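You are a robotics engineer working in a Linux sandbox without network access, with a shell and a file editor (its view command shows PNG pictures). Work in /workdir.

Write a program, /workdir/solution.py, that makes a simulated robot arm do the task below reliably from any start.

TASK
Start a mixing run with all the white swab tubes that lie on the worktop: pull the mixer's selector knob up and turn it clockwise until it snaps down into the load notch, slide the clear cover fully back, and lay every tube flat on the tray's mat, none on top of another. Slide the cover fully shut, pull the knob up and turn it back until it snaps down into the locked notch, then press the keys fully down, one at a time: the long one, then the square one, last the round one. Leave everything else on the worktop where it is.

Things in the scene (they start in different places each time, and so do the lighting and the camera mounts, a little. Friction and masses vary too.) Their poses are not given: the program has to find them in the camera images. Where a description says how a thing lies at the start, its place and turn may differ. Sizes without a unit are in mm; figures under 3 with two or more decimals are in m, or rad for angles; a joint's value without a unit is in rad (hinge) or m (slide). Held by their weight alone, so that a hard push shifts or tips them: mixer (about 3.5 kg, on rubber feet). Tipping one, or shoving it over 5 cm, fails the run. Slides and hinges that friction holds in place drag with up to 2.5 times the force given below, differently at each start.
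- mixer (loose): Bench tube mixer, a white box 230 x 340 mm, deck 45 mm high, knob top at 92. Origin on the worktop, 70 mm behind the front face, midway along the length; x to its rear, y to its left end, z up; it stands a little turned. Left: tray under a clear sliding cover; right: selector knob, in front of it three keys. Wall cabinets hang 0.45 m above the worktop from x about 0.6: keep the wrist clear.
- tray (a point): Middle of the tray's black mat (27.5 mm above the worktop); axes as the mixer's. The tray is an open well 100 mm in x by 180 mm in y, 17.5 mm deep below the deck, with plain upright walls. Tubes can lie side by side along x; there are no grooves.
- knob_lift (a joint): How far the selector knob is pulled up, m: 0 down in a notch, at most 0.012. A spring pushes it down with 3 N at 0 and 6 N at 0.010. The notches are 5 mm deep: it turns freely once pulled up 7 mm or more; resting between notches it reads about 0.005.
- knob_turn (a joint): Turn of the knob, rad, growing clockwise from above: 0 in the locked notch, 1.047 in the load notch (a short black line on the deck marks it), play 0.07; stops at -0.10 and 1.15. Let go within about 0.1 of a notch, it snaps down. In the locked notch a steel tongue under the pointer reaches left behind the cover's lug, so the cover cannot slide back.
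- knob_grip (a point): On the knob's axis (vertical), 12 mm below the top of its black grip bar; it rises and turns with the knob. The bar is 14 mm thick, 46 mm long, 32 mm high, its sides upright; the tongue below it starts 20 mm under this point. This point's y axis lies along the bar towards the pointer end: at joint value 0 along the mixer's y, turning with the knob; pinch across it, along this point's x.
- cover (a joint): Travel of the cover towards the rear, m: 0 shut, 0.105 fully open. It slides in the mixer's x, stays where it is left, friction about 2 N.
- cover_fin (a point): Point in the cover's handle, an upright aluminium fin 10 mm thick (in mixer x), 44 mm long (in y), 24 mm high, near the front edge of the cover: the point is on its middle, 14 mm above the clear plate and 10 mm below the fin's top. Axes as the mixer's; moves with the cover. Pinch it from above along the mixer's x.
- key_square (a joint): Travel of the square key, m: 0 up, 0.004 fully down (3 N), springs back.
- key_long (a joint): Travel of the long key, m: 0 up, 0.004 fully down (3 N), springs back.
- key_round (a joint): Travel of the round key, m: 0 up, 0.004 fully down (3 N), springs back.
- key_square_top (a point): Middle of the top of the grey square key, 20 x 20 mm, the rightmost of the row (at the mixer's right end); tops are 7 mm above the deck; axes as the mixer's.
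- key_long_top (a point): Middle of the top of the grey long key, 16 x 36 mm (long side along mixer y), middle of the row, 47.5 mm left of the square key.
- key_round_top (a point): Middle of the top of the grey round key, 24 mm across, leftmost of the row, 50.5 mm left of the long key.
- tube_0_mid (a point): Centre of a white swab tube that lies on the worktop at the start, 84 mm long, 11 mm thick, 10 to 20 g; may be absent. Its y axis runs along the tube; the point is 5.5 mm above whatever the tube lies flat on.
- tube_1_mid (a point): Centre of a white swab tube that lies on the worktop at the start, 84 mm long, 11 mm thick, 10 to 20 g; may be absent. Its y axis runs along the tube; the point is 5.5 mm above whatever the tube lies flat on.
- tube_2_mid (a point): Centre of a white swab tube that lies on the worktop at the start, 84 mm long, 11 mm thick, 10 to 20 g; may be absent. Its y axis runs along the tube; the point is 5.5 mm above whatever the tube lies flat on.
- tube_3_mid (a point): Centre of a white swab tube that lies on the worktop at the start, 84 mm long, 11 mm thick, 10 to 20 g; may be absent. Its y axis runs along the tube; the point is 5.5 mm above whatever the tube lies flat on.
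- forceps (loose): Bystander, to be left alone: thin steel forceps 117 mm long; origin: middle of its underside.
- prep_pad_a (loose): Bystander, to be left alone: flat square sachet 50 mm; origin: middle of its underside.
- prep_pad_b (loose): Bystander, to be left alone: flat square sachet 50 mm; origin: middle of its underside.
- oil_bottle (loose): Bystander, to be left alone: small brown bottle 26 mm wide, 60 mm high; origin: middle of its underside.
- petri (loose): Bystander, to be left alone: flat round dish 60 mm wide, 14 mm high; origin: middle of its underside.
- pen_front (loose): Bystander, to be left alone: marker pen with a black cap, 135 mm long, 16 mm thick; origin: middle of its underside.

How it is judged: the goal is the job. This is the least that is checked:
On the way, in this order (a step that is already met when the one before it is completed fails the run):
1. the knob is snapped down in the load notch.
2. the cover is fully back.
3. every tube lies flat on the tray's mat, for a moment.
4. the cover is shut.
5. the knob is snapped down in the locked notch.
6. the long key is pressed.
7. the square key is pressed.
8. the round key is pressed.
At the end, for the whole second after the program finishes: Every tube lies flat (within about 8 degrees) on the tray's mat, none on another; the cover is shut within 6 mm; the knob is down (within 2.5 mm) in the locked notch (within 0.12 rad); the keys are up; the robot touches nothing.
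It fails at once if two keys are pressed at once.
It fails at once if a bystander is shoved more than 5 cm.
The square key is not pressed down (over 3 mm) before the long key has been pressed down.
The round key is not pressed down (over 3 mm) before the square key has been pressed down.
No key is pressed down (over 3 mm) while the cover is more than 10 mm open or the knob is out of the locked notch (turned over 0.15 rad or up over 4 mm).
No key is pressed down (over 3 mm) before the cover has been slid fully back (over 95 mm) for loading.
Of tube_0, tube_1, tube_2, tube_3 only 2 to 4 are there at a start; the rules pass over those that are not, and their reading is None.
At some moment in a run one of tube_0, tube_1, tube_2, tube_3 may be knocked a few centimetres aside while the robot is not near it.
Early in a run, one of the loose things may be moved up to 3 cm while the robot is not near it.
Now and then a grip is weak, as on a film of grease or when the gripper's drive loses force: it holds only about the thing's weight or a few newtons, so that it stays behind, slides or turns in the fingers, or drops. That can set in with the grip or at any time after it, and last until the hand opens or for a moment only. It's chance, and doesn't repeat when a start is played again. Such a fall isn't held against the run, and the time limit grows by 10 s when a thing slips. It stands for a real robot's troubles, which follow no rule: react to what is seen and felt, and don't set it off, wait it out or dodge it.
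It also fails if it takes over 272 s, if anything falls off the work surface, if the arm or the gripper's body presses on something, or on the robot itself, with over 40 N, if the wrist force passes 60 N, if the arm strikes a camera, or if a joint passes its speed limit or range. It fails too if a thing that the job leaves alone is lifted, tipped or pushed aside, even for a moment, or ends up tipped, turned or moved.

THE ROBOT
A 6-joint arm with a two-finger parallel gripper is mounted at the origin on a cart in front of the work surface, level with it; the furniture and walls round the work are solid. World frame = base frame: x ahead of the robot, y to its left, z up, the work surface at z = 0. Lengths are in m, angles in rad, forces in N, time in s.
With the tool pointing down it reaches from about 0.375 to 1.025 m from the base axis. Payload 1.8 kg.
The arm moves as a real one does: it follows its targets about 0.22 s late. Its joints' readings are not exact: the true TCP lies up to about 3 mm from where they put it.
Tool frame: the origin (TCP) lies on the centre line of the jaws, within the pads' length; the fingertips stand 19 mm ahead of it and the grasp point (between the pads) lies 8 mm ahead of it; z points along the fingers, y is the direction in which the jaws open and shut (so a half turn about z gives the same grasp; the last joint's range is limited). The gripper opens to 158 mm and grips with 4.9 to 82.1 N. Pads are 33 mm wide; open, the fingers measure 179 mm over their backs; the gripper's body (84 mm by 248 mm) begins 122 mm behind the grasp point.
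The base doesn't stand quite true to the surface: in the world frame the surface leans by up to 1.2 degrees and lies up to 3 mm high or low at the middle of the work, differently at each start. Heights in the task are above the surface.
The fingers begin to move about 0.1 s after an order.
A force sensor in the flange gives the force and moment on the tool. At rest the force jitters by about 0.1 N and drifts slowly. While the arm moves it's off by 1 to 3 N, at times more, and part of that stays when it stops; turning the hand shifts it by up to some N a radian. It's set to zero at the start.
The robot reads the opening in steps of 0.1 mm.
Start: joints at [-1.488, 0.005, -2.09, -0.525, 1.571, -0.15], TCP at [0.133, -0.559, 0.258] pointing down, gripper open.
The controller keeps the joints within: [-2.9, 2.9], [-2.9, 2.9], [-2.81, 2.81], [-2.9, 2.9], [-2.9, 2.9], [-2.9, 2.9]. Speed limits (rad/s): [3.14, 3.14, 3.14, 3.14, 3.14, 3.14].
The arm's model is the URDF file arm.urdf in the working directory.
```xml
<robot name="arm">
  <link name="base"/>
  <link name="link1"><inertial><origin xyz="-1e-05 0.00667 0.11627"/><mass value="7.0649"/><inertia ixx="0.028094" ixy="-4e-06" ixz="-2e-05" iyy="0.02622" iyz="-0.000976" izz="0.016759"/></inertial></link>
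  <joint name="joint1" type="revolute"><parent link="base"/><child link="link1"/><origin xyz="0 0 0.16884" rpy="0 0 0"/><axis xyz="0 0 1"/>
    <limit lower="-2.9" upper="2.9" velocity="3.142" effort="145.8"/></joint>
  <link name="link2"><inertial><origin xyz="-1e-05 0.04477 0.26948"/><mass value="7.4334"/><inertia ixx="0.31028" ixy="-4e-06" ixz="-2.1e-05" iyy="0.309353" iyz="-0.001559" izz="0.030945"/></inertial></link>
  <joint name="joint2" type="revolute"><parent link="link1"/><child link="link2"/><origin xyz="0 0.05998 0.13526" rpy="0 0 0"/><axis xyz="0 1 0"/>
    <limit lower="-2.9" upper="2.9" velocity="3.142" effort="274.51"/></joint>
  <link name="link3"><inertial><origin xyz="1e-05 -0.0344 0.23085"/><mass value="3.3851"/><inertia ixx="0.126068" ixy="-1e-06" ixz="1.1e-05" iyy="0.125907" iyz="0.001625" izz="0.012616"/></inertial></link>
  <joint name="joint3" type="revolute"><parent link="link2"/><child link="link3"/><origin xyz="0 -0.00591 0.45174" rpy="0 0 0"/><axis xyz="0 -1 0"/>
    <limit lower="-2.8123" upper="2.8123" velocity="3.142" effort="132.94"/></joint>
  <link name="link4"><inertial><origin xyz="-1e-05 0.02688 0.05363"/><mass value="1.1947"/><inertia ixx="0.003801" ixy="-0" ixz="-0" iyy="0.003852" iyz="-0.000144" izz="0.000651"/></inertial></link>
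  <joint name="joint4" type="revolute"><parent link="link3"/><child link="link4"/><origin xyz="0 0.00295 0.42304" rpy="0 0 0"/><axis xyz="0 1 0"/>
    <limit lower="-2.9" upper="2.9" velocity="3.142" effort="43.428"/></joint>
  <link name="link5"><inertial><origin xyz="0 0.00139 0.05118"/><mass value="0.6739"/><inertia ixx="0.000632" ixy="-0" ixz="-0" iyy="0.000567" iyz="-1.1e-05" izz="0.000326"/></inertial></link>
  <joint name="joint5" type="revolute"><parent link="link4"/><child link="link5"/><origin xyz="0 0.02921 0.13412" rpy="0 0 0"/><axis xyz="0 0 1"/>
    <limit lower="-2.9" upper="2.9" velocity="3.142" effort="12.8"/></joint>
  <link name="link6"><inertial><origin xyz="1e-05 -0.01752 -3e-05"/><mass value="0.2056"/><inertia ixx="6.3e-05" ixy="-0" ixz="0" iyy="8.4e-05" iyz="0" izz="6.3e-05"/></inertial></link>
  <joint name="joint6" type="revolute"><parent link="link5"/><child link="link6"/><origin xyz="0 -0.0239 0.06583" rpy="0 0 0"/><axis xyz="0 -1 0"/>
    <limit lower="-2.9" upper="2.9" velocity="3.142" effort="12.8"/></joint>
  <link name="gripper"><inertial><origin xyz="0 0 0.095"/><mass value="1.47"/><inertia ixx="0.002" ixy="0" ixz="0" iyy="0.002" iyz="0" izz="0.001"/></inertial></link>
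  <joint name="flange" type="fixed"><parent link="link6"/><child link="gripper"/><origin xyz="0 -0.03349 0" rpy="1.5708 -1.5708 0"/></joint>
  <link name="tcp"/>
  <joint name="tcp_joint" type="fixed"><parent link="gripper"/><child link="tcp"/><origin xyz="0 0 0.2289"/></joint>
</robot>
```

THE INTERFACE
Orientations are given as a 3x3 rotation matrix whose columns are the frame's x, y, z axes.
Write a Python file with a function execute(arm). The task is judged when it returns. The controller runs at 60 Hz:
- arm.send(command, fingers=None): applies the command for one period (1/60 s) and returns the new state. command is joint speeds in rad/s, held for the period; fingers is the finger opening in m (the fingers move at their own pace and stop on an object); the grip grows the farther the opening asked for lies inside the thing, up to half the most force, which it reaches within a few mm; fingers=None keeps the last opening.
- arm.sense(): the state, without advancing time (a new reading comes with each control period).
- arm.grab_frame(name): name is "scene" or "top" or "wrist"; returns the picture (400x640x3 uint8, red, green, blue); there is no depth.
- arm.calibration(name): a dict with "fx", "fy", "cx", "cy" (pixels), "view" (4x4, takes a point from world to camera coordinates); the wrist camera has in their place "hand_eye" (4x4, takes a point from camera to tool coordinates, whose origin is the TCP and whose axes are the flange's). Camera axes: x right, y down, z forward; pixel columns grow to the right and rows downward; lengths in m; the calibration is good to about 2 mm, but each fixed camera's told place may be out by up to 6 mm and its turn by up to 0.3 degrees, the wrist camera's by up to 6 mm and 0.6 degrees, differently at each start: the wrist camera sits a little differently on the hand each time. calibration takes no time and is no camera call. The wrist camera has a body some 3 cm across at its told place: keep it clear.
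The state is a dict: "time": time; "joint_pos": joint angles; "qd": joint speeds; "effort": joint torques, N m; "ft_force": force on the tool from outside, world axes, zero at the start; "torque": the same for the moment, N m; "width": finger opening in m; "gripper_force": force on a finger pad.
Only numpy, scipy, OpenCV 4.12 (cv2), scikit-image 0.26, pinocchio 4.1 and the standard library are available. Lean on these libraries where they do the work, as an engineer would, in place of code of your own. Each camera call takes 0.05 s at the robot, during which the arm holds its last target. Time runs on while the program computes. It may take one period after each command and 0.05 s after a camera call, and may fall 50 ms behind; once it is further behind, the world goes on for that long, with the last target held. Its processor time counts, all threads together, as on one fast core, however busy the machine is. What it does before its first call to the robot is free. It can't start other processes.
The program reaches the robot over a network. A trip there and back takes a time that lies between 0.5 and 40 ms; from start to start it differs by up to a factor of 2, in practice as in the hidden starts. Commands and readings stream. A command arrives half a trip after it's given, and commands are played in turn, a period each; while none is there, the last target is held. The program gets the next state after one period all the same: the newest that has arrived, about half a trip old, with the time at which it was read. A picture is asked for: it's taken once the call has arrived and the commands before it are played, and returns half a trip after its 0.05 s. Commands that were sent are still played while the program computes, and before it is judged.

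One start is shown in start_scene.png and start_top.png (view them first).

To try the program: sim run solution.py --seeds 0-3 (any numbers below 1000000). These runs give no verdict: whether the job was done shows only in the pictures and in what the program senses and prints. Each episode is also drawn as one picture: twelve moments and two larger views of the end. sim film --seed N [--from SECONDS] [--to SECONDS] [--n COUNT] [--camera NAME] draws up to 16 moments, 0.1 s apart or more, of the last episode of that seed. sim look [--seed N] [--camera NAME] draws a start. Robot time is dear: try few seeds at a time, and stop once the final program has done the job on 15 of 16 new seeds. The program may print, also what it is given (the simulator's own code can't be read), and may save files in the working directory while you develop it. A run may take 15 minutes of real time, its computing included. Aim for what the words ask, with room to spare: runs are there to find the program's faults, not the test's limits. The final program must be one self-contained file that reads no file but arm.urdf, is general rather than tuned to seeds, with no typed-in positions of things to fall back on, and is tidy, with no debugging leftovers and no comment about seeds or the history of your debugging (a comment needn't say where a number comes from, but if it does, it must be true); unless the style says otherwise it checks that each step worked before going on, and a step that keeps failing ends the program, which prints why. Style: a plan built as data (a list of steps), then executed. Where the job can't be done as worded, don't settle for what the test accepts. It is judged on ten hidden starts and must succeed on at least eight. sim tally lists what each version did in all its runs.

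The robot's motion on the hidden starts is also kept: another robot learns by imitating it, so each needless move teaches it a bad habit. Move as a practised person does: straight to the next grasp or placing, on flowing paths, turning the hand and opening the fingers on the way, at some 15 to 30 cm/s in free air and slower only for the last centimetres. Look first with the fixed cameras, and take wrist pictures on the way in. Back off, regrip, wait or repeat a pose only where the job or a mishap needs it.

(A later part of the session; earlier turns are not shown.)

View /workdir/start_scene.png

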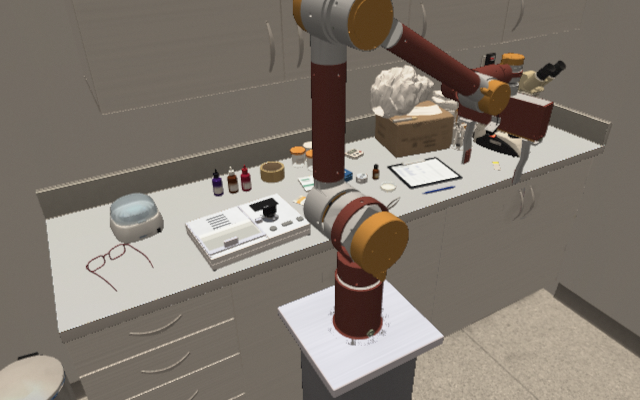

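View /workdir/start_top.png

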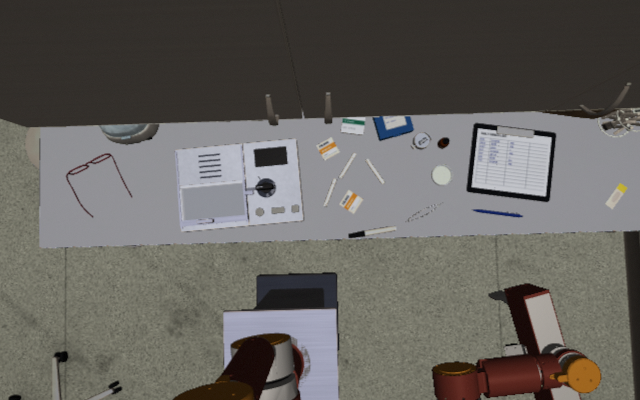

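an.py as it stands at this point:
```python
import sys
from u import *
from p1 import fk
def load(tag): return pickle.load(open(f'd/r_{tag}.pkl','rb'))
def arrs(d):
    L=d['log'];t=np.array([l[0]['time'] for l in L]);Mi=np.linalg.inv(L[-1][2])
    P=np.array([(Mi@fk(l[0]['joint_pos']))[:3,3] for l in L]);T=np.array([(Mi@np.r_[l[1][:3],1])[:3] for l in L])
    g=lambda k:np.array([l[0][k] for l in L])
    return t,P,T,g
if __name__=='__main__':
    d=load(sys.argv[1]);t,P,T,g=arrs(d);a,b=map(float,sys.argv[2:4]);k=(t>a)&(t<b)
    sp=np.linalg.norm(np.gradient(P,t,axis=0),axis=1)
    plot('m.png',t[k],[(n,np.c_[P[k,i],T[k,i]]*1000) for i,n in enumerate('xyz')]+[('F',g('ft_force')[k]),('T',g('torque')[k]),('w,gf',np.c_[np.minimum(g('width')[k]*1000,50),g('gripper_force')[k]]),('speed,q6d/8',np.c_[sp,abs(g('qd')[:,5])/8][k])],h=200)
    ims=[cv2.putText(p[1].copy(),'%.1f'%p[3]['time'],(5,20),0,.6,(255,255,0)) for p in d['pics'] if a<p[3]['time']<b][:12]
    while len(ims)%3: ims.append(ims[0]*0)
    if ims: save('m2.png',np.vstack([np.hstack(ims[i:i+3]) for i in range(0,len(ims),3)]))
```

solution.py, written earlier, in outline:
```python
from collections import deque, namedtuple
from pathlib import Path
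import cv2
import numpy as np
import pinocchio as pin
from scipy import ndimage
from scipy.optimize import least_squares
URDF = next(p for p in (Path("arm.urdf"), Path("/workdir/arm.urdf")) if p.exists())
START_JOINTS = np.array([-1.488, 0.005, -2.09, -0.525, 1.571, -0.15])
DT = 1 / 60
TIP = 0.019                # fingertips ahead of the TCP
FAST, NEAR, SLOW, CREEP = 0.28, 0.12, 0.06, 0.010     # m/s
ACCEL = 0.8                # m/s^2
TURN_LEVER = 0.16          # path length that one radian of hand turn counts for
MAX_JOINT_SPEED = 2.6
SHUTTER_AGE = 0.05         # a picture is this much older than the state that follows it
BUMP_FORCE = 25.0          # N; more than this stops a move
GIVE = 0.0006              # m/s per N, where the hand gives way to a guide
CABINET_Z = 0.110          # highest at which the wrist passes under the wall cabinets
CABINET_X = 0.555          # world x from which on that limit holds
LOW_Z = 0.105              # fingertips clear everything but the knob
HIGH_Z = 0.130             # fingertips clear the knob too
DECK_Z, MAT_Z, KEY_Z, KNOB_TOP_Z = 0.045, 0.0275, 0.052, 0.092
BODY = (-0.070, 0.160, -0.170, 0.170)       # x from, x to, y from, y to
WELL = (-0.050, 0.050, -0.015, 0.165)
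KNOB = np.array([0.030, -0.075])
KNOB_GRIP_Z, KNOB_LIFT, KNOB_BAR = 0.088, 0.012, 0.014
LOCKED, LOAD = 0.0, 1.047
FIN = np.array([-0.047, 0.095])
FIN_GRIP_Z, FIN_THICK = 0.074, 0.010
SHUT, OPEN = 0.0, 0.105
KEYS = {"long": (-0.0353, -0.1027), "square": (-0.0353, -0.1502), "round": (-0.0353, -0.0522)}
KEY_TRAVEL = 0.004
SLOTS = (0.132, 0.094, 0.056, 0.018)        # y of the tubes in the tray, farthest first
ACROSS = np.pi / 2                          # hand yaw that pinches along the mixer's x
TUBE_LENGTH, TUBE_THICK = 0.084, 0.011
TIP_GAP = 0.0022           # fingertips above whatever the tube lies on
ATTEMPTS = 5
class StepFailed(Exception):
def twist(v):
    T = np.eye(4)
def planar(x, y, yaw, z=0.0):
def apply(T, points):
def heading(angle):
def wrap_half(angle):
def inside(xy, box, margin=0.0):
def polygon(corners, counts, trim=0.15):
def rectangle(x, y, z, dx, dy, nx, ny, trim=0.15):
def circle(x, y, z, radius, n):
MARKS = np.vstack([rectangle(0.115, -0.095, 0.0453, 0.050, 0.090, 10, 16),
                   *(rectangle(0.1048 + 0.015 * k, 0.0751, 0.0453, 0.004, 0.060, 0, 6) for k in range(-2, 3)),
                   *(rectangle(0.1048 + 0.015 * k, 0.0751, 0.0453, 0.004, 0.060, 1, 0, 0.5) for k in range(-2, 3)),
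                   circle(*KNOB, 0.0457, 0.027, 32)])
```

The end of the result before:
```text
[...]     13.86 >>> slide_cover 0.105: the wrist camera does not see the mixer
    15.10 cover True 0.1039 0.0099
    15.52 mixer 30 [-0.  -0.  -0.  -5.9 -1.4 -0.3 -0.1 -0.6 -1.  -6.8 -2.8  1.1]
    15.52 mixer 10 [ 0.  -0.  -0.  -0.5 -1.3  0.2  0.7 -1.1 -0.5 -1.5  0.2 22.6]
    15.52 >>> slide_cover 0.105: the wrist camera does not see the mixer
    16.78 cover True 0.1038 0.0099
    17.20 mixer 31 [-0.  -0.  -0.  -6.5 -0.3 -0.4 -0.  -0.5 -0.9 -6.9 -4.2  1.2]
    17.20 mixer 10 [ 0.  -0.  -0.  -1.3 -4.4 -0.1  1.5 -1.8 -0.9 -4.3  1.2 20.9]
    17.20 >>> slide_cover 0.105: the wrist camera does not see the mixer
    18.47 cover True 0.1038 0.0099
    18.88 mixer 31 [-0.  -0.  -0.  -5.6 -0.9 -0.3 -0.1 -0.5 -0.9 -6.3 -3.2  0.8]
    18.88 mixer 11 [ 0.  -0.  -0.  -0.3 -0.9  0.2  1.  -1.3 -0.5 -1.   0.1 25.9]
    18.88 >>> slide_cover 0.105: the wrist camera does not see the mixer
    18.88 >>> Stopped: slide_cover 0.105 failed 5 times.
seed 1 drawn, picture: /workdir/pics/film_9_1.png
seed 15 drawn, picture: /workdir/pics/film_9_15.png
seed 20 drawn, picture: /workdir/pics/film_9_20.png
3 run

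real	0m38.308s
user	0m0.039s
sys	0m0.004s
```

```bash
cd /workdir; cat > t2.py <<'E'
import solution as S
from an import *
def view_of(d,p,mixer,mount,age=.05,dq=None):
    n,im,a,b=p[:4]
    class R:
        width=b['width']
        class arm: calibration=staticmethod(lambda n:d['cal'][n]);grab_frame=staticmethod(lambda n:im)
        def wrist_picture():
            sh=1-age/(b['time']-a['time']);return im,fk((1-sh)*a['joint_pos']+sh*b['joint_pos'])
    s=S.Sight(R);s.mixer=mixer;s.mount=mount;return s,(s.wrist() if n=='wrist' else s.top())
if __name__=='__main__':
  ims=[]
  for tag in sys.argv[1:]:
    d=load(tag);W=[p for p in d['pics'] if p[0]=='wrist'];mixer,mount=W[3][4],W[3][5]
    for p in W[1:]:
      print(tag,p[2]['time'],round(p[3]['time']-p[2]['time'],4),'v',((fk(p[3]['joint_pos'])-fk(p[2]['joint_pos']))[:3,3]/(p[3]['time']-p[2]['time'])).round(3))
      for age in (0.05,):
        s,v=view_of(d,p,mixer,mount,age)
        x,c,n=v.fit(v.grey,S.mixer_outline(v.eye),lambda x:v.to_camera@S.twist(x),np.diag([.01]*3+[.03]*3)**2,(8,4,2,2),4.)
        T=S.twist(x);print('   ',age,n,((S.apply(T,[.03,-.075,.045])-[.03,-.075,.045])*1000).round(1),(x[3:]*1000).round(1),(np.sqrt(np.diag(c))[3:]*1000).round(1))
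      if len(ims)<9: 
        im=v.image.copy();v.to_camera=v.to_camera@T
        im[cv2.Canny(v.hidden*255,50,100)>0]=(255,255,0)
        ims.append(im)
      if p is W[3] and len(sys.argv)>2: break
  while len(ims)%3: ims.append(ims[0]*0)
  save('m.png',np.vstack([np.hstack(ims[i:i+3]) for i in range(0,len(ims),3)]))
E
python t2.py 12483 11839 14235
```

View /workdir/m.png

```text
12483 4.05 0.05 v [-0.003  0.1   -0.01 ]
    0.05 124 [ 0.1  0.  -0.1] [-0.7 -4.1  0.4] [7.4 4.  1. ]
12483 7.8167 0.05 v [ 0.005 -0.004  0.004]
    0.05 156 [ 0. -0.  0.] [0.3 1.1 0. ] [2.4 3.6 0.5]
12483 12.3167 0.0583 v [-0.018  0.019 -0.004]
    0.05 35 [-0.1 -0.3  0.6] [-15.6   3.4  -0.4] [15.8 15.6  5. ]
11839 3.8083 0.05 v [ 0.015  0.099 -0.014]
    0.05 89 [ 0.8  1.2 -1.8] [ -8.8 -10.9   3.4] [7.8 5.  1.8]
11839 7.6667 0.0583 v [ 0.006 -0.004  0.007]
    0.05 151 [ 0. -0.  0.] [ 0.5  1.  -0. ] [2.5 3.5 0.5]
11839 12.2917 0.05 v [-0.011  0.007 -0.007]
    0.05 29 [-0.2 -0.   1. ] [ -7.2 -11.1  -1. ] [17.5 21.7  5.3]
14235 3.7583 0.05 v [-0.014  0.099 -0.023]
    0.05 122 [ 0.2 -0.3 -0.3] [-6.6 -3.8  0.5] [10.7  4.9  1.1]
14235 7.575 0.0583 v [0.004 0.    0.003]
    0.05 152 [0. 0. 0.] [0.2 0.9 0. ] [2.3 3.8 0.5]
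14235 12.0833 0.05 v [-0.01   0.011 -0.001]
    0.05 31 [-0.2 -0.3  0.2] [-16.6 -10.    2.4] [20.9 18.8  5.6]
```

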